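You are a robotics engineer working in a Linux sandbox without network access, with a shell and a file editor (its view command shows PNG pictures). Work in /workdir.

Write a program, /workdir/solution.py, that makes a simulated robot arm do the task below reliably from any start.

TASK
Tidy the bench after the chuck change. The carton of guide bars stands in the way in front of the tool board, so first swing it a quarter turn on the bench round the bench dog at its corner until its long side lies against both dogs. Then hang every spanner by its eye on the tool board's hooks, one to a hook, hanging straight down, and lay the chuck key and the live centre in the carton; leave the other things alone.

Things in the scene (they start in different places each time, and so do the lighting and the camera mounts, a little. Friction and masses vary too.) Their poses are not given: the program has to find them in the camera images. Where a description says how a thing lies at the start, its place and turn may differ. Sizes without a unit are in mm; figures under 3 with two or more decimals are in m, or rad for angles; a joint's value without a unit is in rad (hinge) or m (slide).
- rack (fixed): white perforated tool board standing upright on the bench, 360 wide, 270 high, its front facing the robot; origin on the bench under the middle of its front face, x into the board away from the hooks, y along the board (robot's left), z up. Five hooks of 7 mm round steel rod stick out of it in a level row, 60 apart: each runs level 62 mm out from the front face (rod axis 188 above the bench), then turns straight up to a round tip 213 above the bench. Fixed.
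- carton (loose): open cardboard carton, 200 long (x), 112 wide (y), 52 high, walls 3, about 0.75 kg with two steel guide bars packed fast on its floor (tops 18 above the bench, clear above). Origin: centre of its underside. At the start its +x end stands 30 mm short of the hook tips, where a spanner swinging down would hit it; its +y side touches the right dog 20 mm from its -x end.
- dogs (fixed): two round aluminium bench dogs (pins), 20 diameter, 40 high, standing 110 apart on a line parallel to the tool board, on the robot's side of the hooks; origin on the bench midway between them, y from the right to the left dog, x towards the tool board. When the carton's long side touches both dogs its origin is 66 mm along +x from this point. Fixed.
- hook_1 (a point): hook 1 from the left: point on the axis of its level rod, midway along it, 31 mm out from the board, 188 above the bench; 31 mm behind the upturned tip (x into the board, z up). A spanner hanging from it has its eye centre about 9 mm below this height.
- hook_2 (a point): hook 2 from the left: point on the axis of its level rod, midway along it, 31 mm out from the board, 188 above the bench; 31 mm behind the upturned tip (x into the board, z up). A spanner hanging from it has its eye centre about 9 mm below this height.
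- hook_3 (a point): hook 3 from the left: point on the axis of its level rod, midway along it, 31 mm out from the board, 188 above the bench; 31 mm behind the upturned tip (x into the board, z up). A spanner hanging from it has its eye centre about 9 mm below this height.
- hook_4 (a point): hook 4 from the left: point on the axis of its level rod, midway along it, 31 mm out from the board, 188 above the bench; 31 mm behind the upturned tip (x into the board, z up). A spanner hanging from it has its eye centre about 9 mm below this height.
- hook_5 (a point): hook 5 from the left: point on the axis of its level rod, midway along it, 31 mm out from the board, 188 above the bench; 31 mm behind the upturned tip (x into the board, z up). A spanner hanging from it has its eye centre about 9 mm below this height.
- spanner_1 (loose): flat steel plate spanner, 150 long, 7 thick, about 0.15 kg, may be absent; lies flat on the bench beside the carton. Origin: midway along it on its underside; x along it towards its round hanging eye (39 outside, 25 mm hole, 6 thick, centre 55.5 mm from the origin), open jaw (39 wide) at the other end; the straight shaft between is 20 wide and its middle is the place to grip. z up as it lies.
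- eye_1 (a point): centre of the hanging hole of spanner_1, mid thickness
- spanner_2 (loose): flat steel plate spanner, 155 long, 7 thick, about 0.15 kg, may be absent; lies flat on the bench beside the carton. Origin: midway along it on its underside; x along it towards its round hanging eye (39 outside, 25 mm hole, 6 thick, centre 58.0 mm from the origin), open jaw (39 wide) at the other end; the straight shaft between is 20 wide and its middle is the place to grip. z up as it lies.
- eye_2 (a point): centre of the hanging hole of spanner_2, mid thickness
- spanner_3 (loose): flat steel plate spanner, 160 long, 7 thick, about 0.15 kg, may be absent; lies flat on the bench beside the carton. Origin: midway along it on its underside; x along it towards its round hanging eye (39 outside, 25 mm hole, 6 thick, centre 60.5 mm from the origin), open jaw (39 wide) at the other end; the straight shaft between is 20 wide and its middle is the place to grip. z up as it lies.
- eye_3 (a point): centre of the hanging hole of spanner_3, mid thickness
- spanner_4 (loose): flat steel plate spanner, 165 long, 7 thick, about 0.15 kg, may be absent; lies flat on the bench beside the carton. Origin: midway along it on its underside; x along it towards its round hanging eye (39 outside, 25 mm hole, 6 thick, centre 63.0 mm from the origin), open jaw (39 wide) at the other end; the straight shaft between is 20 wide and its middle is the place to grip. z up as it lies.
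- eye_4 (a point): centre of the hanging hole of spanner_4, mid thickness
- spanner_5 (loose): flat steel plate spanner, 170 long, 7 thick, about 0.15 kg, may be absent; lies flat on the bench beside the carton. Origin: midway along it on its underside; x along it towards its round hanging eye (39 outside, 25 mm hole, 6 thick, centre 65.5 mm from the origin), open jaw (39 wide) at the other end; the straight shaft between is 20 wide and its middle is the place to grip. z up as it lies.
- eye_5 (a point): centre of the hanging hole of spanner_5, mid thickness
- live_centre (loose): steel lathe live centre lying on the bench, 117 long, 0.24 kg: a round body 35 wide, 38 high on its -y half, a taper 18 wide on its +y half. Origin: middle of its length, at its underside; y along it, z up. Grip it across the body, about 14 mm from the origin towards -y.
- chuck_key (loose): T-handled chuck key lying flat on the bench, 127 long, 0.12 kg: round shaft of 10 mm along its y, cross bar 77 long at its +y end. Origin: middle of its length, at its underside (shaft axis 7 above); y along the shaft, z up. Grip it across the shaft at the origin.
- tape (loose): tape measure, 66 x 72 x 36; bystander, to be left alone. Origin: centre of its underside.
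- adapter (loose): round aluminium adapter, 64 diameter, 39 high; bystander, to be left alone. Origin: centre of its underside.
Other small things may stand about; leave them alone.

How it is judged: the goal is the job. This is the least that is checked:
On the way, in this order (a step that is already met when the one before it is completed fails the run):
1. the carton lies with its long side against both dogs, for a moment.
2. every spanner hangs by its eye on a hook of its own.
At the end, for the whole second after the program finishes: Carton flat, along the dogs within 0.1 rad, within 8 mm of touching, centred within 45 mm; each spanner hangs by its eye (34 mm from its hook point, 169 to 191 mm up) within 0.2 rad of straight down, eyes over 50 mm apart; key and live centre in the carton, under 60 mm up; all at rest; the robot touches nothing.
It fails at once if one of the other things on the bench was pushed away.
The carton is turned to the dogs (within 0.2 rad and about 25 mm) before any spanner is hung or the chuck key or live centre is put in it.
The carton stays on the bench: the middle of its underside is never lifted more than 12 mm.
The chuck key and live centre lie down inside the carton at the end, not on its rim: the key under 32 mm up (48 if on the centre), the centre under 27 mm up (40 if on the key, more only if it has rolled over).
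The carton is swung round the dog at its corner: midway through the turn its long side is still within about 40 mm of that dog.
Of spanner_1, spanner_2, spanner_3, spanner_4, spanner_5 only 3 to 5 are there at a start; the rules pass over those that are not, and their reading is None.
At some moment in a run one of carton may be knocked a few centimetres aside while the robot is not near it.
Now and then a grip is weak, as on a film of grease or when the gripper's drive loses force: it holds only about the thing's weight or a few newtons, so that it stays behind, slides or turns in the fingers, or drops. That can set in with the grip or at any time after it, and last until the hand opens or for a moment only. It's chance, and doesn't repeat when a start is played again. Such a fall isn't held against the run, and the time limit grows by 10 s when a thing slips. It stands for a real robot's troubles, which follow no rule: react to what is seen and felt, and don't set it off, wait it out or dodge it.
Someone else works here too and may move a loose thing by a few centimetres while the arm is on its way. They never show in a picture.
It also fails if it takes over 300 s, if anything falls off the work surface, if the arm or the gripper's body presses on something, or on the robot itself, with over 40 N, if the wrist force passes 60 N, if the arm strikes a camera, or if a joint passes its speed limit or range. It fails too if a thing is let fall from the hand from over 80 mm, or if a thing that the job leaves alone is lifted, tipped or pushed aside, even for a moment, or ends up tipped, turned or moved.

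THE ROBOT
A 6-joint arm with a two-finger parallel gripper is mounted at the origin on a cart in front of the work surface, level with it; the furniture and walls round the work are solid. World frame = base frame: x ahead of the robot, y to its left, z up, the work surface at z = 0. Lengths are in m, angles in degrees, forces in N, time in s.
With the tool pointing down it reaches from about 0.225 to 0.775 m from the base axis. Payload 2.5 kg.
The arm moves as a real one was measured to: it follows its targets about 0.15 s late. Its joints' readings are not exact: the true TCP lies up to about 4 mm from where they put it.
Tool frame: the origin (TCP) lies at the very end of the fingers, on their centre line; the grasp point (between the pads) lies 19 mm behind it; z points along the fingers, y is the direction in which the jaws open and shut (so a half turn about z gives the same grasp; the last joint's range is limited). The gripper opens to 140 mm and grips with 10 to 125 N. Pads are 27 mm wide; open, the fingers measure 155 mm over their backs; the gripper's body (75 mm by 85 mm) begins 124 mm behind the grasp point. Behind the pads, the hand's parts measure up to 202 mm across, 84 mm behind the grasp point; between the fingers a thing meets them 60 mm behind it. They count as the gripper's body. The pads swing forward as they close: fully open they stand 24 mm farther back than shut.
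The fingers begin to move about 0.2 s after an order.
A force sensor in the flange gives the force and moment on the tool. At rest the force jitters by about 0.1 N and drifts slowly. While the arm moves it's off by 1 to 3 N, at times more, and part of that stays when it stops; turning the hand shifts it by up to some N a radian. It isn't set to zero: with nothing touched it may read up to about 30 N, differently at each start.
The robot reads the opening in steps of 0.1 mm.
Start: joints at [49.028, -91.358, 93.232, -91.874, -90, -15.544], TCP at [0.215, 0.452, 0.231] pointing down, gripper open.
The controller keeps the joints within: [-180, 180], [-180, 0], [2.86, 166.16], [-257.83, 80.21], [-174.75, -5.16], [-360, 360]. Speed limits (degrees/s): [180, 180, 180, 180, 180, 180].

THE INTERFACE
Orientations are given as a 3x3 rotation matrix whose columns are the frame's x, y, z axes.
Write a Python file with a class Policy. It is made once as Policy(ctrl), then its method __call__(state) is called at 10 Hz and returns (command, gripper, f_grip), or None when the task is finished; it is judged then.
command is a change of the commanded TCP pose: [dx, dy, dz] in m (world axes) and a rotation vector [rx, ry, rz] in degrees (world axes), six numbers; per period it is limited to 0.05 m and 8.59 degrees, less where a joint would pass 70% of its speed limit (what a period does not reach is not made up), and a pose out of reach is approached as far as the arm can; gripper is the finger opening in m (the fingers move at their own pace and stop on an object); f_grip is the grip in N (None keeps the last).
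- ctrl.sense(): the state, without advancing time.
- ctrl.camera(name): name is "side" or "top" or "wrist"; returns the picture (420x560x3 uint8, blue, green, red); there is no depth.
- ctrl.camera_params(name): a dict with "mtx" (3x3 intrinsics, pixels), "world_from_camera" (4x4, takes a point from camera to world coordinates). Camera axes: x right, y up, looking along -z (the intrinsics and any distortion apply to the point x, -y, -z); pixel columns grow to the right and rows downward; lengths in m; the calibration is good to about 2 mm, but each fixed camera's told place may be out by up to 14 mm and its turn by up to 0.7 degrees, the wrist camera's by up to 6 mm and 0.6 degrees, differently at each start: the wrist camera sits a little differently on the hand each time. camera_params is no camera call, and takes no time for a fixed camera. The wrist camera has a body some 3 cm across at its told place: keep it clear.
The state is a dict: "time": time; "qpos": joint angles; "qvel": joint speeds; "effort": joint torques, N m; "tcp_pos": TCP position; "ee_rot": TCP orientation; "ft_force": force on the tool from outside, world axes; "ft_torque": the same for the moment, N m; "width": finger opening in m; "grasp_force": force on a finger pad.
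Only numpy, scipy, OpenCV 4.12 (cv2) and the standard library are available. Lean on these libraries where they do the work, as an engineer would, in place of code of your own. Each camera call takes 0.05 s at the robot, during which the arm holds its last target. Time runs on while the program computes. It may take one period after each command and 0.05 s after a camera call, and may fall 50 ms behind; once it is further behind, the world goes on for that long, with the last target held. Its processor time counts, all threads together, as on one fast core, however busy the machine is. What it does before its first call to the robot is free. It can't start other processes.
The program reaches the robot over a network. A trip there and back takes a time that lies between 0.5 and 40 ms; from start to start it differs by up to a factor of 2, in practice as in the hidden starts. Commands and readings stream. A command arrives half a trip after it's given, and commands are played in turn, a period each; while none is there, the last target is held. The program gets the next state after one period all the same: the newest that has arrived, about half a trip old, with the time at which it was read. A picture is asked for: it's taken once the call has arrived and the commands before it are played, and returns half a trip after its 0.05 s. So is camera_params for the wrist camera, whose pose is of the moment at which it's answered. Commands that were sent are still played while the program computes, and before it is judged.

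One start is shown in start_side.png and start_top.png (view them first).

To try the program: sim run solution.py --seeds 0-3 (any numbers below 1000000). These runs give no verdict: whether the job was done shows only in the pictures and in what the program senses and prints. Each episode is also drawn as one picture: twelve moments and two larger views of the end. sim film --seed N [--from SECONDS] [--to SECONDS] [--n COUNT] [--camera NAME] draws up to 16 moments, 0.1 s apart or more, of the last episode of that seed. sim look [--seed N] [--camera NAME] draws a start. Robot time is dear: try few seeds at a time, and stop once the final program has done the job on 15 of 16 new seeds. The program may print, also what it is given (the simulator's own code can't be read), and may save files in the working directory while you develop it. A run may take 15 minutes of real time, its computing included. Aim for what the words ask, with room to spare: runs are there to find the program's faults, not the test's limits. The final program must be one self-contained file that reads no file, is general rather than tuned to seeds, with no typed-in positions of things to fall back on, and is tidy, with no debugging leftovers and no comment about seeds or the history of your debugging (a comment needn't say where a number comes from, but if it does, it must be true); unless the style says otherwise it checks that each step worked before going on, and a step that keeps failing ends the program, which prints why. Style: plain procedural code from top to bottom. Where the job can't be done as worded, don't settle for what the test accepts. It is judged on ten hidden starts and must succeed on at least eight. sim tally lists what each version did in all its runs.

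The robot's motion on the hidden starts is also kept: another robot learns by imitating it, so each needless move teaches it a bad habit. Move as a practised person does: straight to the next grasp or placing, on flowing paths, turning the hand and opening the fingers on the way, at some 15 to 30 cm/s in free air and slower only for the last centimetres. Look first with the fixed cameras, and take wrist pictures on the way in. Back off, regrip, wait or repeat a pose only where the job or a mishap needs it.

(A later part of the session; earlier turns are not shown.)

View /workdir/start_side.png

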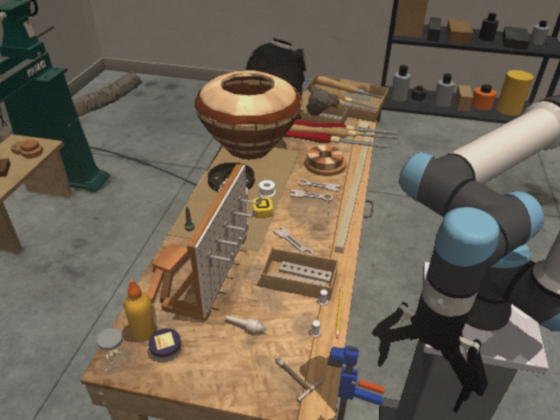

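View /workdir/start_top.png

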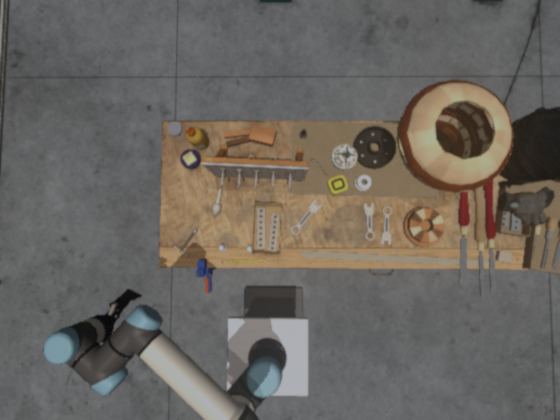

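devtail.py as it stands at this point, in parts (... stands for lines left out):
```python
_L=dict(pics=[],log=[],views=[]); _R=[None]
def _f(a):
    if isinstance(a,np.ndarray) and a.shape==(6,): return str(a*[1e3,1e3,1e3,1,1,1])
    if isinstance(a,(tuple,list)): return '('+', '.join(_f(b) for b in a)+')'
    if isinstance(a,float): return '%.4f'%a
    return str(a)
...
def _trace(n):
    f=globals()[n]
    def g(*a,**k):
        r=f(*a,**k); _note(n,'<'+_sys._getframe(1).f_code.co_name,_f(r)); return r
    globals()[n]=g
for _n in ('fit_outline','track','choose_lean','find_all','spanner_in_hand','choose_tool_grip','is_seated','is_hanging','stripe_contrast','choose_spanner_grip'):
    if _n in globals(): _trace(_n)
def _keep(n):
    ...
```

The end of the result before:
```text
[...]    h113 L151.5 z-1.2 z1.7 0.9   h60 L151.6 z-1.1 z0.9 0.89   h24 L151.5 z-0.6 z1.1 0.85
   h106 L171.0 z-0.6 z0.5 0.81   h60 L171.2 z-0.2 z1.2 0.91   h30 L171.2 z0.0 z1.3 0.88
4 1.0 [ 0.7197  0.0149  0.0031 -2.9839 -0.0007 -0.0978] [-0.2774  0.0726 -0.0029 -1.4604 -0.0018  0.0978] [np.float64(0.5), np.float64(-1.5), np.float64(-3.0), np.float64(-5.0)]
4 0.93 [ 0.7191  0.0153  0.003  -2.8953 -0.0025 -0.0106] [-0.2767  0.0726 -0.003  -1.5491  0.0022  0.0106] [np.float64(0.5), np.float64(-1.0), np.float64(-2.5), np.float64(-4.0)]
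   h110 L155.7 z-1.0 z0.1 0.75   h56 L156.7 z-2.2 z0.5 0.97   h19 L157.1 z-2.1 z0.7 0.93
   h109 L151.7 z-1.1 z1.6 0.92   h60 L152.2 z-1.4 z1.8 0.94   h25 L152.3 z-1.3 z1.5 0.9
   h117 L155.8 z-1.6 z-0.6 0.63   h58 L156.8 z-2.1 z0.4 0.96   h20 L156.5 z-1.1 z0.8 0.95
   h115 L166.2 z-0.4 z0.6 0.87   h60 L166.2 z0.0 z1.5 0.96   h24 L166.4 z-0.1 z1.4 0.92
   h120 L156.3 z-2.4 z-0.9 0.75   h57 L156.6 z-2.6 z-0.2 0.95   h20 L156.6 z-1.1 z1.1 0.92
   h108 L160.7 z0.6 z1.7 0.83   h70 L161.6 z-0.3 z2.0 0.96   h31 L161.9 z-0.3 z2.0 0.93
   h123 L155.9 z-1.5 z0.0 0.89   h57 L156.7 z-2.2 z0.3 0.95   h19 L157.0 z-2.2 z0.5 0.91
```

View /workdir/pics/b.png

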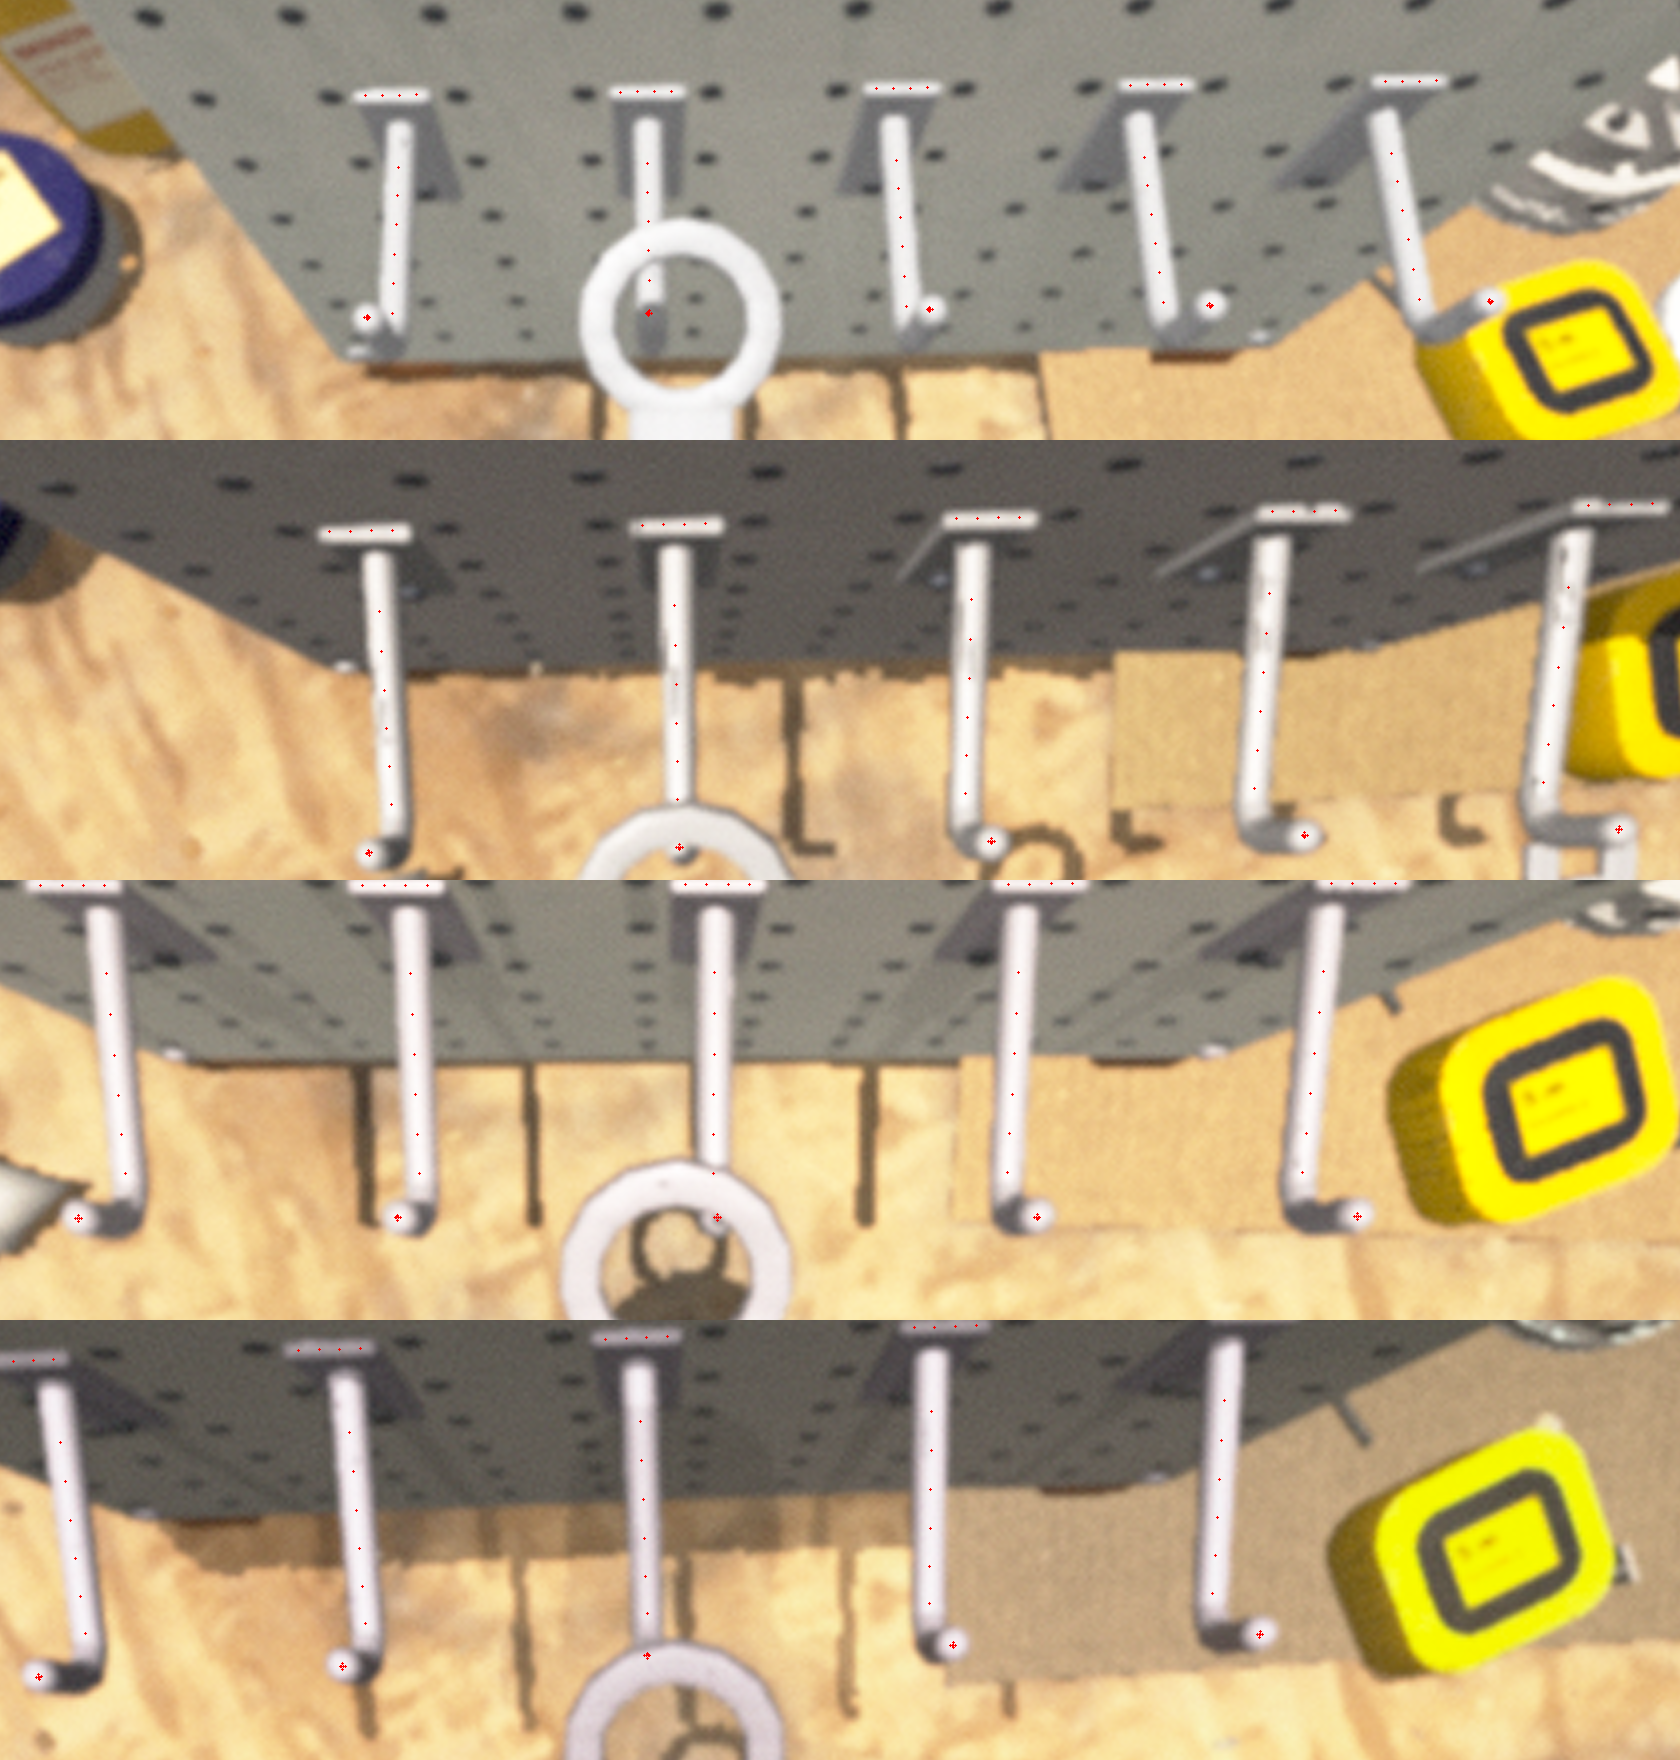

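```bash
cd /workdir; python3 - <<'E'
from ed import edit
edit(
(("def search(view","# ---------------------------------------------------------------- fitting"),'''def plan_view(view, model, around, reach, cell):
    """The picture redrawn as a map of the plane in which the model is seen."""
    nx, ny = (np.broadcast_to(reach, 2) / cell).astype(int) + int(model.radius / cell)
    x, y = np.mgrid[-nx:nx + 1, -ny:ny + 1] * cell
    return colours_at(view, project(view, np.dstack([x, y, 0 * x + model.height]) + around[:3]))


def best_places(model, around, turn, cell, respond, count):
    """Peaks of respond(the shape's distance map) over all turns: [(response, pose)]."""
    size = int(model.radius / cell)
    x, y = np.mgrid[-size:size + 1, -size:size + 1] * cell / MM
    yaws = around[3] + np.linspace(-turn, turn, 2 * int(np.ceil(np.radians(turn) * size / 3)) + 1)
    response = np.array([respond(model.shape(np.cos(a) * x + np.sin(a) * y, np.cos(a) * y - np.sin(a) * x))
                         for a in np.radians(yaws)])
    apart, places = int(0.032 / cell), []
    for _ in range(count):
        k, i, j = np.unravel_index(response.argmax(), response.shape)
        if response[k, i, j] == -np.inf:
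            break
        shift = (np.array([i, j]) - np.array(response.shape[1:]) // 2) * cell
        places.append((response[k, i, j], pose(*around[:2] + shift, around[2], wrap(yaws[k]))))
        response[abs(wrap(yaws - yaws[k])) < 60, max(i - apart, 0):i + apart, max(j - apart, 0):j + apart] = -np.inf
    return places


def search(view, model, around, reach, turn=180, count=1, feature=greyness):
    """Best matches within reach (along x and y) and turn of a pose: [(score, pose)], best first."""
    colours = plan_view(view, model, around, reach, 4 * MM)
    seen, plan = is_visible(colours), feature(colours)
    plan = np.clip(plan - np.median(plan[seen]), -0.8, 0.8) * seen if seen.any() else 0 * plan

    def correlate(distance):
        near, inside = distance < model.margin, np.clip(0.5 - distance / 5, 0, 1)
        kernel = (inside - inside[near].mean()) * near
        match, mean, square = (cv2.matchTemplate(a, b.astype(np.float32), cv2.TM_CCORR) / int(near.sum())
                               for a, b in ((plan, kernel), (plan, near), (plan * plan, near)))
        return match / np.sqrt(square - mean * mean + GRAIN ** 2)

    places = best_places(model, around, turn, 4 * MM, correlate, count)
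    return sorted((refine_match(view, model, guess, feature) for _, guess in places), key=lambda match: -match[0])


def search_by_edges(view, model, around, reach, turn=180, count=1):
    """Like search, but by the run of the edges, which also shows steel that lies on steel."""
    colours = plan_view(view, model, around, reach, 2 * MM)
    seen = cv2.erode(is_visible(colours).astype(np.uint8), np.ones((3, 3)))
    gx, gy = np.gradient(lightness(colours))
    plan = np.dstack([gx * gx - gy * gy, 2 * gx * gy]) * (seen / (gx * gx + gy * gy + GRAIN ** 2))[..., None]

    def agreement(distance):
        direction = 2 * np.arctan2(*np.gradient(distance)[::-1])
        band = np.exp(-(distance / 1.5) ** 2)
        kernel = np.dstack([np.cos(direction) * band, np.sin(direction) * band]) / band.sum()
        return cv2.matchTemplate(plan, kernel.astype(np.float32), cv2.TM_CCORR)

    return best_places(model, around, turn, 2 * MM, agreement, count)


'''),
("    return np.array(edges)\n\n\nSPANNER_EDGES","    edges = np.array(edges)\n    edges[:, 0, 2] -= 1.3 * MM                            # the edges show a little below the top face\n    return edges\n\n\nSPANNER_EDGES"),
("(share of edges found, pose, length)","(which edges were found, pose, length)"),
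("    return (abs(misses(change)) < 0.8).sum() / len(edges), compose(guess, change * scale), length + change[6] * scale[6]",
 "    hits = usable.copy()\n    hits[usable] = abs(misses(change)) < 0.8\n    return hits, compose(guess, change * scale), length + change[6] * scale[6]"),
(("def any_slope","def rod_contrast"),'''def fit_spanner(view, guess, slack, length, length_slack=1e-6, reaches=(4, 2)):
    """Fit the edges whose side faces are hidden, as those are sharp: (quality up to 1, pose, length)."""
    sight = local(guess, view.camera[:3, 3]) - SPANNER_EDGES[:, 0] - SPANNER_EDGES[:, 3] * length
    sharp = (sight * SPANNER_EDGES[:, 2]).sum(1) < 0.08 * abs(sight[:, 2])
    eye = SPANNER_EDGES[:, 0, 2] < SPANNER_EDGES[:, 0, 2].max()
    used = sharp | ~eye & (abs(SPANNER_EDGES[:, 0, 1]) < 5 * MM)
    hits, spanner, length = fit_outline(view, SPANNER_EDGES[used], guess, slack, metal_slope, reaches,
                                        length, length_slack)
    return 0.6 * hits[eye[used]].mean() + 0.4 * hits[~eye[used]].mean(), spanner, length


'''),
("    share, hand, _ = fit_outline(view, fingertip_edges(view.opening), view.hand,\n ","    hits, hand, _ = fit_outline(view, fingertip_edges(view.opening), view.hand,\n"),
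("    if share > 0.8:\n        robot.mount","    if hits.mean() > 0.8:\n        robot.mount"),("    return share > 0.8","    return hits.mean() > 0.8"),
(("def track(","# ---------------------------------------------------------------- moving"),'''def track(view, model, guess, reach=0.06, turn=40):
    """Find a thing at or near where it was; None if it is not seen."""
    matches = [refine_match(view, model, guess)]
    if matches[0][0] < 0.85:
        matches += search(view, model, guess, reach, turn, 3)
    matches = [(score - 3 * gap(found, guess), found) for score, found in matches if score > model.least]
    return max(matches, key=lambda match: match[0])[1] if matches else None


def find_all(robot, view, model, count):
    """Every thing of a kind that lies on the bench between the dogs and the rack, best match first."""
    middle = pose((robot.dogs[0] + robot.rack[0]) / 2, 0, robot.bench)
    things = []
    for score, found in search(view, model, middle, (0.17, 0.56), 180, count):
        if score > model.least and all(gap(found, other) > 0.03 for other in things):
            things.append(found)
    return things


def shift_top_camera(robot, shift):
    """Move the top camera, and all that was found with it, to agree with the wrist camera."""
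    shift = pose(*shift[:2])
    robot.top_shift = robot.top_shift + shift
    robot.dogs, robot.carton, robot.rack = robot.dogs + shift, robot.carton + shift, robot.rack + shift
    robot.spanners = [spanner + shift for spanner in robot.spanners]
    robot.tools = {name: lying + shift for name, lying in robot.tools.items()}


'''),
(("def fixed_view","def wrist_view"),'''def top_view(robot):
    image, params = robot.ctrl.camera("top"), robot.ctrl.camera_params("top")
    return make_view(image, params["mtx"], matrix(robot.top_shift) @ params["world_from_camera"] @ FLIP)


'''),
("RACK = make_model(rods_shape, 188, 156, 9, 3.0, 0.4)\n",'''RACK = make_model(rods_shape, 188, 156, 9, 3.0, 0.4)

# grips: (place along the tool, its width there), best first. Both tools fit side by side on the guide bars.
TOOLS = [
    SimpleNamespace(name="chuck key", model=KEY, grip_height=1.5 * MM, in_carton=pose(-0.018, -0.018, BAR_TOP, 74),
                    grips=np.array([(0, 10), (18, 10), (-18, 10), (34, 10)]) * MM),
    SimpleNamespace(name="live centre", model=CENTRE, grip_height=5 * MM, in_carton=pose(0.028, 0.001, BAR_TOP, 90),
                    grips=np.array([(-14, 35), (-26, 35), (-4, 35), (18, 18)]) * MM),
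]
'''),
('''    if robot.held_width and robot.state["width"] < robot.held_width:
        robot.held_width = 0
''','''    if robot.held_width and robot.state["width"] < robot.held_width:
        robot.held_width, robot.lost_at = 0, pose(*robot.state["tcp_pos"][:2], robot.bench)
'''),
("WALL_OPENING, SPANNER_OPENING = 28 * MM, 40 * MM\n","WALL_OPENING, SPANNER_OPENING = 28 * MM, 38 * MM\n"),
)
s=open('solution.py').read()
s=s[:s.index("def set_down")]+'''def within_reach(hand):
    """Whether the arm gets there with its elbow bent, and the wrist and its camera stay inside the reach."""
    extent = np.linalg.norm(place(hand, [(0.067, 0, 0.223), (0, 0, 0.34)])[:, :2], axis=1).max()
    _, _, elbow, wrist, _, _ = joint_angles(hand + pose(z=0.06))
    return extent < REACH[1] and 30 < elbow < 155 and wrist > -245


def set_down(robot, goal, speed=0.025, touch=6):
    """Cover the last millimetres slowly, and ease off if the hand or its load lands early."""
    for command in chain(move(robot, goal, speed), hold(robot, 4)):
        if robot.force[2] > touch:
            break
        sent = robot.sent
        yield command
    else:
        return
    robot.sent, robot.guarded = sent, False
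    halt(robot, (0, 0, 1.2 * MM))
    yield from hold(robot, 3)
    robot.guarded = True


def close_on(robot, width, grip):
    """Close the fingers and check that they hold something of about this width."""
    robot.opening, robot.grip = 0.0, grip
    yield from hold(robot, 3)
    for _ in range(12):
        before = robot.state["width"]
        yield from hold(robot, 1)
        if before - robot.state["width"] < 0.3 * MM or robot.state["grasp_force"] > 0.7 * grip:
            break
    if not 0.5 * width - MM < robot.state["width"] < 1.2 * width + 4 * MM:
        raise Mishap(f"the fingers closed to {robot.state['width'] / MM:.0f} mm, not {width / MM:.0f}")
    robot.held_width, robot.taken_from = 0.5 * width - MM, robot.target


def let_go(robot, opening):
    robot.opening, robot.held_width = opening, 0
    for _ in range(10):
        yield from hold(robot, 1)
        if robot.state["width"] > opening - 4 * MM:
            break


def get_clear(robot):
    """After a mishap: give way to any push, lay a load back where it came from, open and lift the hand."""
    robot.guarded = False
    push = np.linalg.norm(robot.force)
    with suppress(Mishap):
        if push > 10:
            halt(robot, robot.force / push * 3 * MM)
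        yield from hold(robot, 3)
        if robot.held_width and robot.target[2] > robot.taken_from[2] + 0.03:
            robot.guarded = True
            yield from follow(robot, route(robot, robot.taken_from + pose(z=0.1)))
            robot.grip = 10                               # a load that hangs askew can turn flat as it lands
            yield from set_down(robot, robot.taken_from + pose(z=2 * MM), 0.05, 15)
    robot.guarded = False
    yield from let_go(robot, robot.opening or robot.state["width"] + 0.015)
    if robot.target[2] < 0.08:
        yield from move(robot, robot.target + pose(z=0.08 - robot.target[2]), 0.2)
        yield from hold(robot, 3)
    robot.guarded = True


def attempt(robot, name, action, *arguments):
    """Run a step, and after a mishap get the hand clear and run it again."""
    for _ in range(TRIES):
        try:
            return (yield from action(robot, *arguments))
        except Mishap as mishap:
            reason = mishap
        print(f"{robot.state['time']:.1f} s, {name}: {reason}")
        yield from get_clear(robot)
    raise StepFailed(f"{name} failed {TRIES} times, last because {reason}")


def look_down_at(robot, spot):
    """Hold the open hand where its camera overlooks a place on the bench."""
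    robot.opening = 0.1
    lookout = pose(np.clip(spot[0] - 0.12, 0.35, robot.rack[0] - 0.22), spot[1], 0.14)
    yield from follow(robot, route(robot, lookout, (0, 0, 0.01)))
    yield from hold(robot, 5)


# ---------------------------------------------------------------- the first look

def survey(robot):
    """Find everything in the top picture."""
    top = top_view(robot)
    score, carton = search(top, CARTON, pose(np.mean(REACH)), (np.ptp(REACH) / 2, REACH[1] / 2), 30, 3)[0]
    if score < CARTON.least:
        raise StepFailed("the carton is not seen")
    score, dogs = search(top, DOGS, compose(carton, pose(-0.08, 0.121)), 0.07, 25, 3)[0]
    if score < DOGS.least:
        raise StepFailed("the dogs are not seen")
    racks = search(top, RACK, compose(dogs, pose(0.272, -0.121)), (0.02, 0.12), 3, 5, lightness)
    robot.carton, robot.dogs = carton, dogs
    robot.rack = max((rack for _, rack in racks), key=lambda rack: rod_contrast(top, rack))
    robot.rack[3] = robot.dogs[3] = np.median([robot.rack[3], dogs[3], carton[3]])
    robot.spanners = find_all(robot, top, SPANNER, 16)[:len(HOOK_YS)]
    robot.spanner_count = len(robot.spanners)
    for tool in TOOLS:
        found = [lying for lying in find_all(robot, top, tool.model, 8)
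                 if all(gap(lying, spanner) > 0.04 for spanner in robot.spanners)]
        if not found:
            raise StepFailed(f"the {tool.name} is not seen")
        robot.tools[tool.name] = found[0]
    return top


def first_approach(robot):
    """Set off for the carton, and on the way tie the wrist camera to the hand and the top camera to the arm."""
    calibrated = calibrate_wrist(robot)
    path = curve(robot.target, wall_grip(robot, robot.carton) + pose(z=0.13))
    yield from follow(robot, path[:15])
    if not (calibrate_wrist(robot) or calibrated):
        raise StepFailed("the wrist camera does not see the fingertips")
    for leg in (path[15:18], path[18:21], path[21:]):
        yield from follow(robot, leg)
        dogs = track(wrist_view(robot), DOGS, robot.dogs, 0.04, 2)
        if dogs is not None:
            shift_top_camera(robot, dogs - robot.dogs)
            return
    raise StepFailed("the wrist camera does not see the dogs")


# ---------------------------------------------------------------- the carton

def right_dog(robot):
    return place(robot.dogs, (0, -0.055, 0))


def outside_carton(carton, points):
    """How far points lie outside the carton's outline; negative inside."""
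    x, y, _ = np.moveaxis(local(carton, points), -1, 0)
    return box(x, y, 0, 0, 0.2, 0.112)


def finger_room(robot, carton, hand, opening):
    """Least distance of the open fingers from the carton's walls and from the dogs."""
    corners = [(x, side * (opening / 2 + y), z) for x in (-PAD_HALF, 0, PAD_HALF) for side in (-1, 1)
               for z, thickness in ((0, 0.008), (0.025, 0.011), (0.048, 0.02)) for y in np.linspace(0, thickness, 4)]
    points = place(hand, corners)
    points = points[points[:, 2] < robot.bench + 0.055]
    x, y, _ = local(robot.dogs, points).T / MM
    walls = abs(outside_carton(carton, points) + 1.5 * MM) - 1.5 * MM
    return np.min(np.r_[walls, dogs_shape(x, y) * MM], initial=1)


def swing_path(robot, seat):
    """Carton poses round the right dog, ending 3 mm off the dogs and `seat` to the left of their middle."""
    dog = right_dog(robot)
    start, end = local(robot.carton, dog), np.array([-0.055 - seat, 0.069, 0])
    turn = wrap(robot.dogs[3] + 90 - robot.carton[3])
    return [compose(pose(*dog, robot.carton[3] + share * turn),
                    pose(*-(start + (end - start) * [share, min(1, 4 * share), 0])))
            for share in np.linspace(0, 1, 25)]


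def wall_grip(robot, carton):
    """Hand pose on the carton's long wall, at a place that stays clear of both dogs."""
    along = np.clip((local(carton, right_dog(robot))[0] + 0.055 + robot.seat) / 2, -0.02, 0.02) - robot.seat
    return turned_near(compose(carton, pose(along, 54.5 * MM, 33 * MM)), 45)


def is_seated(robot):
    x, y, _, yaw, _, _ = relative(robot.dogs, robot.carton)
    return abs(x - 0.066) < 5 * MM and abs(y) < 0.036 and abs(yaw - 90) < 3.5


def look_at_carton(robot):
    view = wrist_view(robot)
    carton = track(view, CARTON, robot.carton, 0.08)
    if carton is None:
        carton = track(view, CARTON, compose(robot.dogs, pose(0.08, -0.06, yaw=50)), 0.12, 80)
    if carton is None:
        carton = track(top_view(robot), CARTON, compose(robot.dogs, pose(0.08, -0.06, yaw=50)), 0.12, 80)
    if carton is None:
        robot.lost_at = robot.carton
        raise Mishap("the carton is not seen")
    return carton


def was_knocked(robot, view):
    """Whether a picture shows the carton well away from its place; if so, note where it is."""
    carton = track(view, CARTON, robot.carton, 0.08)
    knocked = carton is not None and (gap(carton, robot.carton) > 0.01 or abs(carton[3] - robot.carton[3]) > 4.5)
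    if knocked:
        robot.carton = carton
    return knocked


def swing_carton(robot):
    """Take the carton by its wall, lead it round the right dog and press it against both dogs."""
    if robot.lost_at is not None:
        yield from look_down_at(robot, robot.carton)
        robot.carton, robot.lost_at = look_at_carton(robot), None
    robot.opening = WALL_OPENING
    yield from follow(robot, route(robot, wall_grip(robot, robot.carton) + pose(z=0.07), (0, 0, 0.04)))
    for height in (0.04, 0.0):
        carton = look_at_carton(robot)
        moved = gap(carton, robot.carton) > (0.012 if height else 0.006)
        if not (moved or robot.top_is_tied):
            shift_top_camera(robot, carton - robot.carton)
        robot.carton, robot.top_is_tied = carton, True
        grip = wall_grip(robot, carton)
        if moved:
            yield from move(robot, grip + pose(z=0.045), 0.15)
        yield from move(robot, grip + pose(z=height), 0.1)
    yield from hold(robot, 2)
    yield from close_on(robot, 3 * MM, 60)

    path, on_carton = swing_path(robot, robot.seat), relative(robot.carton, grip)
    yield from follow(robot, [compose(carton, on_carton) for carton in path], 0.1, 45)
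    yield from hold(robot, 2)
    robot.carton = path[-1]

    yield from let_go(robot, 8 * MM)                      # a loose wall can settle against both dogs
    away = matrix(robot.dogs)[:3, 0]
    for _ in range(11):
        yield from step(robot, robot.target - pose(*away * 1.2 * MM))
        if robot.force @ away > 8:
            break
    halt(robot, away * MM)
    robot.opening = WALL_OPENING
    yield from hold(robot, 2)
    yield from move(robot, robot.target + pose(z=0.07), 0.18)
    robot.carton = look_at_carton(robot)
    if not is_seated(robot):
        raise Mishap("the carton does not lie against the dogs")


def keep_carton_seated(robot):
    if not is_seated(robot):
        print(f"{robot.state['time']:.1f} s: the carton has been knocked aside")
        lost_at, robot.lost_at = robot.lost_at, None
        yield from attempt(robot, "putting the carton back", swing_carton)
        robot.lost_at = lost_at


# ---------------------------------------------------------------- picking up a spanner

def lies_flat(robot, spanner):
    return abs(spanner[2] - robot.bench) < 4.5 * MM and abs(spanner[4]) < 2.5 and abs(spanner[5]) < 8


def find_fallen_spanner(robot, view):
    """A spanner near where one was lost, which may lie on the carton or on another; None if not seen."""
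    slack = pose(5 * MM, 5 * MM, 15 * MM, 3, 10, 3)
    places = [found for z in (0, 0.02, 0.045)
              for found in search_by_edges(view, SPANNER, robot.lost_at + pose(z=z), 0.12, count=4)
              if all(gap(found[1], other) > 0.02 for other in robot.spanners)]
    fits = [fit_spanner(view, guess + pose(pitch=pitch), slack, robot.length, reaches=(8, 4, 2))
            for _, guess in sorted(places, key=lambda found: -found[0])[:6] for pitch in (0, -20, 20)]
    quality, spanner, _ = max(fits, key=lambda fit: fit[0], default=(0, None, 0))
    return spanner if quality > 0.6 else None


def next_spanner(robot):
    """The spanner to take next: one that was lost if it is not in plain view, else the nearest to the rack."""
    top = top_view(robot)
    was_knocked(robot, top)
    matches = [refine_match(top, SPANNER, spanner) for spanner in robot.spanners]
    wanted = robot.spanner_count - len(robot.hung)
    if len(matches) < wanted or min(score for score, _ in matches) < SPANNER.least:
        robot.spanners = find_all(robot, top, SPANNER, 16)
    if robot.lost_at is not None and len(robot.spanners) < wanted:
        fallen = find_fallen_spanner(robot, wrist_view(robot))
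        if fallen is None:
            yield from look_down_at(robot, robot.lost_at)
            fallen = find_fallen_spanner(robot, wrist_view(robot))
        if fallen is not None:
            return fallen
        robot.spanners = find_all(robot, top_view(robot), SPANNER, 16)
    if not robot.spanners:
        raise Mishap("a spanner is missing")
    yield from keep_carton_seated(robot)
    return min(robot.spanners, key=lambda spanner: gap(spanner, robot.rack))


def choose_spanner_grip(robot, spanner):
    """The hand's pose on the shaft, camera over the eye and pads just off the bench.

    The hand leans towards the eye as far as there is room: it then has to tip less at the hook.
    """
    for margin, opening in ((MARGIN, SPANNER_OPENING), (MARGIN / 3, 27 * MM)):
        for along, lean in product(np.array([0, -12, 12, -22, 22]) * MM, range(20, -46, -5)):
            height = 1.2 * MM + PAD_HALF * abs(np.sin(np.radians(lean)))
            on_spanner = pose(along - 7 * MM * np.tanh(lean / 15), 0, height, pitch=-lean)
            grip = compose(spanner, on_spanner)
            if (on_spanner[0] > 0.062 - robot.length / 2 - 0.3 * MM * max(lean, 0) and within_reach(grip)
                    and finger_room(robot, robot.carton, grip, opening) > margin / 3
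                    and clearance(robot, [grip + pose(z=z) for z in (0, 0.03, 0.06)]) > margin):
                robot.opening = opening
                return on_spanner
    raise StepFailed("a spanner lies where the hand cannot get at it")


def measure_spanner(robot, view, guess, length_known):
    """Pose of a lying spanner, or None; its apparent size gives its height as the arm reads it."""
    if not lies_flat(robot, guess):
        quality, spanner, _ = fit_spanner(view, guess, pose(4 * MM, 4 * MM, 5 * MM, 2, 4, 2), robot.length,
                                          reaches=(8, 4, 2))
        return spanner if quality > 0.6 else None
    level = pose(*guess[:2], robot.bench, guess[3])
    rough = track(view, SPANNER, level)
    if rough is None:
        rough = level
    quality, rough, length = fit_spanner(view, rough, pose(4 * MM, 3 * MM, 0.1 * MM, 2, 0.05, 0.05),
                                         SPANNER_LENGTHS.mean(), 8 * MM, (7, 4, 2))
    if quality > 0.6 and not length_known:
        robot.length = SPANNER_LENGTHS[abs(SPANNER_LENGTHS - length).argmin()]
    quality, spanner, _ = fit_spanner(view, rough, pose(3 * MM, 3 * MM, 3 * MM, 2, 0.05, 0.05), robot.length)
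    return spanner if quality > 0.6 and lies_flat(robot, spanner) else None


def pick_spanner(robot, spanner):
    """Grip and lift a spanner, correcting the way in from three wrist pictures; gives its pose in the hand."""
    robot.opening, robot.lost_at = SPANNER_OPENING, pose(*spanner[:2], robot.bench)
    robot.spanners = [other for other in robot.spanners if other is not spanner]
    on_spanner = choose_spanner_grip(robot, spanner)
    grip = turned_near(compose(spanner, on_spanner), robot.target[3] / 2)
    yield from follow(robot, route(robot, grip + pose(z=0.06)))
    sightings = 0
    for height, speed, leeway in ((0.03, 0.1, 0.012), (0.008, 0.06, 0.008), (0.008, 0.06, 0.004)):
        seen = measure_spanner(robot, wrist_view(robot), spanner, sightings == 2)
        if seen is not None:
            moved, spanner, sightings = gap(seen, spanner) > leeway, seen, sightings + 1
            if moved:
                on_spanner = choose_spanner_grip(robot, spanner)
            grip = turned_near(compose(spanner, on_spanner), grip[3])
            if moved:
                yield from move(robot, grip + pose(z=height + 0.015), 0.15)
        if robot.target[2] > grip[2] + height + 4 * MM:
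            yield from move(robot, grip + pose(z=height), speed)
    if seen is None:
        raise Mishap("the wrist camera does not see the spanner")
    if lies_flat(robot, spanner):
        robot.bench = spanner[2]
        yield from set_down(robot, grip)
    else:
        yield from set_down(robot, grip - pose(z=3 * MM), 0.007, 4)
    yield from close_on(robot, 20 * MM, 50)
    in_hand = relative(robot.target, spanner) * [1, 0, 1, 0, 1, 0]
    yield from move(robot, robot.target + pose(z=0.04), 0.15)
    return in_hand


# ---------------------------------------------------------------- hanging a spanner

def spanner_in_hand(robot, view, in_hand):
    """Measure how the spanner sits in the fingers, where it can only slide and pitch; None if not seen."""
    def fit(change):
        return fit_spanner(view, compose(compose(view.hand, in_hand), change), pose(4 * MM, MM, 1.5 * MM, 1, 4, 0.5),
                           robot.length, reaches=(8, 4, 2))

    best = fit(pose())
    if best[0] < 0.6:
        changes = [compose(pose(pitch=pitch), pose(slide)) for pitch in range(-60, 61, 15) for slide in (-0.014, 0, 0.014)]
        best = max(map(fit, changes), key=lambda found: found[0])
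    return relative(view.hand, best[1]) if best[0] > 0.5 else None


def measure_rack(robot, view):
    """Fit the bare hooks, which shine as light lines, in a wrist picture."""
    shine = -400 * cv2.Laplacian(cv2.GaussianBlur(lightness(np.maximum(view.image, 0)), None, 2.2), -1)
    view = make_view(shine, view.intrinsics, view.camera)
    turns = (-2, -1, 0, 1, 2)
    shifts = np.mgrid[-18:19:2, -18:19:2, 0:1].reshape(3, -1).T * MM
    level = pose(*robot.rack[:2], robot.bench, robot.rack[3])
    points = np.array([place(level + pose(yaw=turn), HOOK_LINES[:, 0]) for turn in turns])[:, None] + shifts[:, None]
    score = colours_at(view, project(view, points.reshape(-1, len(HOOK_LINES), 3))).clip(0, 12).sum(1)
    turn, shift = divmod(score.argmax(), len(shifts))
    hits, rack, _ = fit_outline(view, HOOK_LINES, level + pose(*shifts[shift], turns[turn]),
                                pose(4 * MM, 3 * MM, 3 * MM, 1, 0.1, 0.2), lambda light: light, (4, 3, 2))
    if hits.mean() > 0.65:
        robot.rack, robot.dogs[3], robot.rack_is_measured = rack, rack[3], True


def upturn(robot, hook):
    """The frame at the bend of a hook."""
    return compose(robot.rack, pose(-HOOK_OUT, HOOK_YS[hook], ROD_Z))


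def eye_of(robot, spanner):
    return place(spanner, (robot.length / 2 - EYE_RADIUS, 0, 3 * MM))


def hand_for_eye(robot, hook, in_hand, beyond, height, slant):
    """Hand pose that puts the eye so many mm beyond and above the hook's bend, with the spanner at a slant."""
    slant = np.clip(slant, in_hand[4] - 12, in_hand[4] + MOST_TIP)
    eye = matrix(upturn(robot, hook)) @ matrix(pose(beyond * MM, 0, height * MM, pitch=slant))
    return pose_of(eye @ np.linalg.inv(matrix(pose(*eye_of(robot, in_hand), pitch=in_hand[4]))))


def is_hanging(robot, view, hook):
    """Whether a spanner's dark stripe, with light shaft beside and above it, shows under a hook."""
    stripe = np.array([[(x, y, 3.5) for y in (0, -7.2, 7.2)] + [(-23, 0, 3.5)] for x in range(-35, -76, -5)]) * MM
    swings = np.mgrid[-45:21:5, -14:15:2].reshape(2, -1).T
    turns = Rotation.from_euler("YZ", swings * [-1, 1] - [90, 0], degrees=True).as_matrix()
    eyes = np.mgrid[5:58:4, -4:5:2, -9:-8].reshape(3, -1).T * MM
    points = (stripe.reshape(-1, 3) @ turns.transpose(0, 2, 1))[:, None] + eyes[:, None]
    colours = colours_at(view, project(view, place(upturn(robot, hook), points.reshape(-1, stripe.size // 3, 3))))
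    light = lightness(colours).reshape(-1, len(stripe), 4)
    contrast = (light[..., 1:].min(2) - light[..., 0]) * is_visible(colours).reshape(light.shape).all(2)
    return np.median(contrast, axis=1).max() > 0.25


def put_eye_over_tip(robot, hook, in_hand):
    """Line the eye up above the hook's tip and lower it until the tip is seen to stand through it."""
    for _ in range(2):
        for eye in ((-15, 50, 20), (0, 42, 20)):
            yield from move(robot, hand_for_eye(robot, hook, in_hand, *eye), 0.07)
            view = wrist_view(robot)
            in_hand = spanner_in_hand(robot, view, in_hand)
            if in_hand is None or not -55 < in_hand[4] < 45:
                raise Mishap("the spanner has turned in the fingers")
            if not robot.hung:
                measure_rack(robot, view)
        if not robot.rack_is_measured:
            raise Mishap("the wrist camera does not see the hooks")
        way_down = [(0, 37, 20), (0, 14, 23), (0.5, 7, 33)]
        yield from follow(robot, [hand_for_eye(robot, hook, in_hand, *eye) for eye in way_down], 0.065, 45)
        view = wrist_view(robot)
        now = spanner_in_hand(robot, view, in_hand)
        if now is not None:
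            x, y, z = local(upturn(robot, hook), place(view.hand, eye_of(robot, now)))
            if np.linalg.norm(eye_of(robot, now) - eye_of(robot, in_hand)) < 5 * MM:
                return in_hand
            in_hand = now
            if np.hypot(x, y) < HOLE_RADIUS and z < TIP_Z - ROD_Z:
                return in_hand
        yield from move(robot, robot.target + pose(z=0.05), 0.08)
    raise Mishap("the eye does not go over the hook")


def hang_spanner(robot):
    """Take the next spanner to the leftmost hook that is needed, so that later ones do not pass it."""
    spanner = yield from next_spanner(robot)
    free = [hook for hook in range(len(HOOK_YS)) if hook not in robot.hung]
    hook = free[len(robot.hung) - robot.spanner_count]
    in_hand = yield from pick_spanner(robot, spanner)
    load = [(*place(in_hand, (x, 0, 0)) / MM, 20) for x in (-0.065, 0.065)]
    yield from follow(robot, route(robot, hand_for_eye(robot, hook, in_hand, -35, 52, 20), (-0.03, 0, 0), load))
    in_hand = yield from put_eye_over_tip(robot, hook, in_hand)

    upright = min(88, MOST_TIP + in_hand[4])
    round_bend = curve((0.5, 7, 33), (2, 0, 47), (10, 0, min(60, upright)), (20, -2, upright))
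    with suppress(Mishap):                                # from here on the hook catches a spanner that slips
        yield from follow(robot, [hand_for_eye(robot, hook, in_hand, *eye) for eye in round_bend], 0.12, 50)
        yield from move(robot, hand_for_eye(robot, hook, in_hand, 24, -7.5, upright), 0.04)
        yield from hold(robot, 3)
    robot.lost_at = pose(*robot.target[:2], robot.bench)
    yield from let_go(robot, SPANNER_OPENING)
    yield from move(robot, compose(robot.target, pose(z=0.05)), 0.13)
    if not is_hanging(robot, wrist_view(robot), hook):
        raise Mishap("the spanner does not hang on its hook")
    robot.hung.append(hook)
    robot.lost_at = None


# ---------------------------------------------------------------- the chuck key and the live centre

def tool_points(tool, lying):
    return place(lying, tool.model.points[abs(tool.model.distance) < MM])


def tool_grip(tool, along, yaw=90, lean=0):
    return pose(0, along, tool.grip_height + PAD_HALF * abs(np.sin(np.radians(lean))), yaw, lean)


def is_in_the_way(robot, tool, path):
    """Whether the carton would sweep a tool along, or end too near for the fingers to take it."""
    lying = robot.tools[tool.name]
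    return (min(outside_carton(carton, tool_points(tool, lying)).min() for carton in path) < 5 * MM
            or all(finger_room(robot, path[-1], compose(lying, tool_grip(tool, along)), width + 0.014) < 6 * MM
                   for along, width in tool.grips))


def shift_aside(robot, top, tool, path):
    """The shortest shift that takes a tool to bare bench well clear of the carton's sweep."""
    lying = robot.tools[tool.name]
    shifts = np.mgrid[-0.2:0.2:0.01, -0.05:0.2:0.01, 0:1].reshape(3, -1).T
    shifts = shifts[np.linalg.norm(shifts, axis=1).argsort()]
    points = place(lying, np.r_[tool.model.points[::3], [(x, 0, 0) for x in (-0.04, 0.04)]]) + shifts[:, None]
    grey = greyness(colours_at(top, project(top, points)))
    x, y, _ = np.moveaxis(local(lying, points), -1, 0) / MM
    bare = (abs(grey - np.median(grey)) < 0.25) | (tool.model.shape(x, y) < 10)
    clear = np.min([outside_carton(carton, points).min(1) for carton in path], axis=0) > 0.015
    others = np.vstack([tool_points(other, robot.tools[other.name]) for other in TOOLS if other is not tool])
    for i in np.flatnonzero(clear & (bare.mean(1) > 0.985)):
        grip = compose(lying + pose(*shifts[i]), tool_grip(tool, 0))
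        if cdist(points[i, :, :2], others[:, :2]).min() > 0.02 and within_reach(grip) and clearance(robot, [grip]) > 0.03:
            return pose(*shifts[i])
    raise StepFailed(f"the {tool.name} is in the carton's way and there is no room for it")


def plan_swing(robot, top):
    """Choose where along the dogs the carton ends; gives the tools that have to make way, with their shifts."""
    def in_the_way(seat):
        return [tool for tool in TOOLS if is_in_the_way(robot, tool, swing_path(robot, seat))]

    robot.seat = min((-0.01, -0.018, -0.026), key=lambda seat: len(in_the_way(seat)))
    return [(tool, shift_aside(robot, top, tool, swing_path(robot, robot.seat))) for tool in in_the_way(robot.seat)]


def packed_pose(robot, tool, end):
    """A tool's place on the guide bars; end is 1 or -1 for the two mirrored layouts."""
    return compose(robot.carton, tool.in_carton * [end, 1, 1, end, 1, 1]) + pose(z=robot.bench)


def see_tool(robot, view, tool, guess, reach=0.06, turn=40):
    """A tool on the bench, or else in or on the carton; None if it is not seen."""
    lying = track(view, tool.model, pose(*guess[:2], robot.bench, guess[3]), reach, turn)
    if lying is not None and outside_carton(robot.carton, lying[:3]) > 0:
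        return lying
    if outside_carton(robot.carton, guess[:3]) > reach:
        return None
    score, lying = max((search_by_edges(view, tool.model, pose(*guess[:2], robot.bench + z, guess[3]), reach, turn)[0]
                        for z in (BAR_TOP, 0.04)), key=lambda found: found[0])
    if score < 0.35:
        return None
    return pose(*lying[:2], robot.bench + BAR_TOP * (outside_carton(robot.carton, lying[:3]) < 0), lying[3])


def find_tool(robot, tool):
    """Bring a tool's place up to date: with the top camera, or with the wrist camera if it was lost."""
    top = top_view(robot)
    was_knocked(robot, top)
    if robot.lost_at is None:
        lying = track(top, tool.model, robot.tools[tool.name])
        robot.tools[tool.name] = robot.tools[tool.name] if lying is None else lying
        robot.tools[tool.name][2] = robot.bench
        return
    lying = track(wrist_view(robot), tool.model, robot.lost_at, 0.12, 180)
    if lying is None or outside_carton(robot.carton, lying[:3]) < 0:
        yield from look_down_at(robot, robot.lost_at)
        lying = see_tool(robot, wrist_view(robot), tool, robot.lost_at, 0.15, 180)
    if lying is None:
        raise Mishap(f"the {tool.name} is not seen")
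    robot.tools[tool.name] = lying


def choose_tool_grip(robot, tool, yaws):
    """(hand's pose on the tool, the tool's width there): upright and at the best place if there is room."""
    lying = robot.tools[tool.name]
    for margin, play in ((MARGIN, 0.026), (MARGIN, 0.014), (MARGIN / 3, 0.008)):
        for lean, (along, width), yaw in product((0, 10, -10, 20, -20, 30, -30), tool.grips, yaws):
            robot.opening, on_tool = width + play, tool_grip(tool, along, yaw, lean)
            grip = compose(lying, on_tool)
            if (within_reach(grip) and finger_room(robot, robot.carton, grip, robot.opening) > margin / 4
                    and clearance(robot, [grip + pose(z=z) for z in (0, 0.04, 0.08)]) > margin):
                return on_tool, width
    raise StepFailed(f"the {tool.name} lies where the hand cannot get at it")


def pick_tool(robot, tool, goal):
    """Grip and lift a tool, the way round that turns the wrist least; gives the hand's pose on the tool."""
    lying = robot.lost_at = robot.tools[tool.name]

    def turning(yaw):
        turn = wrap(lying[3] + yaw - robot.target[3])
        return abs(turn) + 360 * (abs(robot.target[3] + turn + wrap(goal[3] - lying[3])) > 290)

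    yaws = sorted((90, -90), key=turning)
    on_tool, width = choose_tool_grip(robot, tool, yaws)
    grip = turned_near(compose(lying, on_tool), np.clip(robot.target[3], -135, 135))
    yield from follow(robot, route(robot, grip + pose(z=0.08)))
    sightings = 0
    for height, speed in ((0.05, 0.1), (0.028, 0.08), (0.006, 0.08)):
        seen = see_tool(robot, wrist_view(robot), tool, lying)
        if seen is not None:
            moved, lying, sightings = gap(seen, lying) > 0.01, seen, sightings + 1
            robot.tools[tool.name] = lying
            if moved:
                on_tool, width = choose_tool_grip(robot, tool, (on_tool[3], -on_tool[3]))
            grip = turned_near(compose(lying, on_tool), np.clip(grip[3], -150, 150))
            if moved:
                yield from move(robot, grip + pose(z=0.06), 0.15)
        elif not sightings and height < 0.05:
            raise Mishap(f"the wrist camera does not see the {tool.name}")
        yield from move(robot, grip + pose(z=height), speed)
    yield from set_down(robot, grip)
    yield from close_on(robot, width, 25)
    yield from move(robot, robot.target + pose(z=0.05), 0.17)
    return on_tool


def lay_down(robot, hand):
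    yield from move(robot, hand + pose(z=0.006), 0.09)
    yield from set_down(robot, hand)
    robot.lost_at = pose(*hand[:2], robot.bench)
    yield from let_go(robot, robot.state["width"] + 0.015)
    yield from move(robot, robot.target + pose(z=0.08), 0.2)


def move_tool_aside(robot, tool, goal):
    if robot.lost_at is not None:
        yield from find_tool(robot, tool)
    on_tool = yield from pick_tool(robot, tool, goal)
    hand = turned_near(compose(goal, on_tool), robot.target[3])
    hand[2] = robot.taken_from[2]
    yield from follow(robot, curve(robot.target, hand + pose(z=0.08), hand + pose(z=0.03)), 0.2)
    yield from lay_down(robot, hand)
    lying = see_tool(robot, wrist_view(robot), tool, goal)
    if lying is None or gap(lying, goal) > 0.02:
        raise Mishap(f"the {tool.name} does not lie where it was put")
    robot.tools[tool.name], robot.lost_at = lying, None


def is_packed(robot, tool, lying):
    return lying is not None and outside_carton(robot.carton, tool_points(tool, lying)).max() < MM


def pack_tool(robot, tool, end):
    """Pick a tool up and lay it on the guide bars."""
    yield from find_tool(robot, tool)
    if not is_packed(robot, tool, robot.tools[tool.name]):
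        yield from keep_carton_seated(robot)
        on_tool = yield from pick_tool(robot, tool, packed_pose(robot, tool, end))
        hand = turned_near(compose(packed_pose(robot, tool, end), on_tool), np.clip(robot.target[3], -135, 135))
        yield from follow(robot, route(robot, hand + pose(z=0.055), (0, 0, 0.04)))
        if was_knocked(robot, wrist_view(robot)):
            if not is_seated(robot):
                raise Mishap("the carton has left its place")
            hand = turned_near(compose(packed_pose(robot, tool, end), on_tool), hand[3])
            yield from move(robot, hand + pose(z=0.05), 0.1)
        yield from lay_down(robot, hand)
        if not is_packed(robot, tool, see_tool(robot, wrist_view(robot), tool, packed_pose(robot, tool, end), 0.03, 20)):
            raise Mishap(f"the {tool.name} is not seen lying in the carton")
    robot.lost_at = None


# ---------------------------------------------------------------- the job

def start_robot(ctrl):
    """Everything the program knows about the arm and the bench."""
    state, wrist = ctrl.sense(), ctrl.camera_params("wrist")
    hand = pose_of(hand_matrix(state))
    return SimpleNamespace(
        ctrl=ctrl, state=state, target=hand, sent=hand, recent=[hand] * 4, opening=state["width"], grip=60,
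        held_width=0, taken_from=None, guarded=True, free_force=state["ft_force"], force=np.zeros(3),
        intrinsics=wrist["mtx"], mount=np.linalg.inv(matrix(hand)) @ wrist["world_from_camera"] @ FLIP,
        top_shift=pose(), top_is_tied=False, bench=0.0, rack=None, rack_is_measured=False, dogs=None,
        carton=None, seat=0.0, tools={}, spanners=[], spanner_count=0, length=SPANNER_LENGTHS.mean(), hung=[],
        lost_at=None)


def tidy_bench(ctrl):
    robot = start_robot(ctrl)
    try:
        in_the_way = plan_swing(robot, survey(robot))
        yield from first_approach(robot)
        for tool, shift in in_the_way:
            yield from attempt(robot, f"moving the {tool.name} aside", move_tool_aside, tool,
                               robot.tools[tool.name] + shift)
        yield from attempt(robot, "swinging the carton", swing_carton)

        while len(robot.hung) < robot.spanner_count:
            yield from attempt(robot, "hanging a spanner", hang_spanner)

        end = min((1, -1), key=lambda end: sum(abs(wrap(packed_pose(robot, tool, end)[3] - robot.tools[tool.name][3]))
                                               for tool in TOOLS))
        for tool in TOOLS:
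            yield from attempt(robot, f"packing the {tool.name}", pack_tool, tool, end)
        yield from hold(robot, 4)
        robot.carton = look_at_carton(robot)
        yield from keep_carton_seated(robot)
        yield from hold(robot, 4)
        print(f"Done: {len(robot.hung)} spanners hung, chuck key and live centre in the carton.")
    except (StepFailed, Mishap) as failure:
        print(f"Stopped at {robot.state['time']:.1f} s: {failure}")


class Policy:
    def __init__(self, ctrl):
        self.job = tidy_bench(ctrl)

    def __call__(self, state):
        return next(self.job, None)
'''
open('solution.py','w').write(s)
edit(("from itertools import chain\n","from contextlib import suppress\nfrom itertools import product\n"),
("from scipy.spatial.transform","from scipy.spatial.distance import cdist\nfrom scipy.spatial.transform"),
("BUMP_FORCE = 25\n","BUMP_FORCE = 25\nTRIES = 4\n"),
(("SPANNERS = [","KEY = "),"SPANNER = make_model(spanner_shape, 6, 96, 9, 3.0, 0.74)\n"),
("def spanner_shape(x, y, length):\n    end = length / 2","def spanner_shape(x, y):\n    end = SPANNER_LENGTHS.mean() / MM / 2"),
(("    for command in chain(","def close_on"),'''    count = int(np.linalg.norm((goal - robot.target)[:3]) / speed / PERIOD) + 1
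    for target in [*np.linspace(robot.target, goal, count + 1)[1:], *[goal] * 4]:
        yield from step(robot, target)
        if robot.force[2] > touch:
            halt(robot, (0, 0, 1.2 * MM))
            robot.guarded = False
            yield from hold(robot, 3)
            robot.guarded = True
            return


'''),
("    second[2] = max(start[2], min(start[2] + 0.12, 0.2))\n","    second[2] = max(start[2], min(start[2] + 0.1, 0.18))\n    if gap(start, goal) < 0.04:\n        second, third = start, goal\n"))
E
sed -i "s/'is_hanging',/'is_hanging','see_tool','search_by_edges','fit_spanner','find_fallen_spanner','was_knocked',/; s/    if isinstance(a,(tuple,list))/    if isinstance(a,np.ndarray) and a.dtype==bool: return '%.2f'%a.mean()\n&/; s/r=f(\*a,\*\*k); _note(n,/r=f(*a,**k); _sys._getframe(1).f_code.co_name=='fit_spanner' or _note(n,/" devtail.py
cat > t5.py <<'E'
from util import *
from solution import *
import time
for s in range(24):
    d=load(s); c=SimpleNamespace(sense=lambda:d['st'],camera=lambda n:d[n],camera_params=lambda n:d[n+'_p'])
    r=start_robot(c);t=time.process_time();top=survey(r)
    try: w=[(a.name,b[:2]) for a,b in plan_swing(r,top)]
    except StepFailed as e: w=e
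    t=time.process_time()-t
    r.carton=swing_path(r,r.seat)[-1];r.opening=.038
    le=[int(-choose_spanner_grip(r,p)[4]) for p in r.spanners]
    r.hung=list(range(5-len(le),5)); g=[]
    for T in TOOLS:
        try: o,_=choose_tool_grip(r,T,(90,-90)); g.append((int(o[1]*1e3),int(o[4]),int(o[5]),int(r.opening*1e3)))
        except StepFailed: g.append(None)
    mid=pose((r.dogs[0]+r.rack[0])/2)
    print(s,'%.1f'%t,r.seat,w,le,g,[np.round([a for a,_ in search(top,T.model,mid,(.17,.56),180,8)[:3]],2) for T in TOOLS])
E
OPENBLAS_NUM_THREADS=1 python3 t5.py
```

```text
Traceback (most recent call last):
  File "/workdir/t5.py", line 2, in <module>
    from solution import *
  File "/workdir/solution.py", line 140, in <module>
    SPANNER = make_model(spanner_shape, 6, 96, 9, 3.0, 0.74)
  File "/workdir/solution.py", line 133, in make_model
    distance = shape(x, y)
  File "/workdir/solution.py", line 105, in spanner_shape
    return np.minimum.reduce([ring, head, prongs, box(x, y, 0, 0, length - 70, 20)])
                                                                  ^^^^^^
NameError: name 'length' is not defined
```

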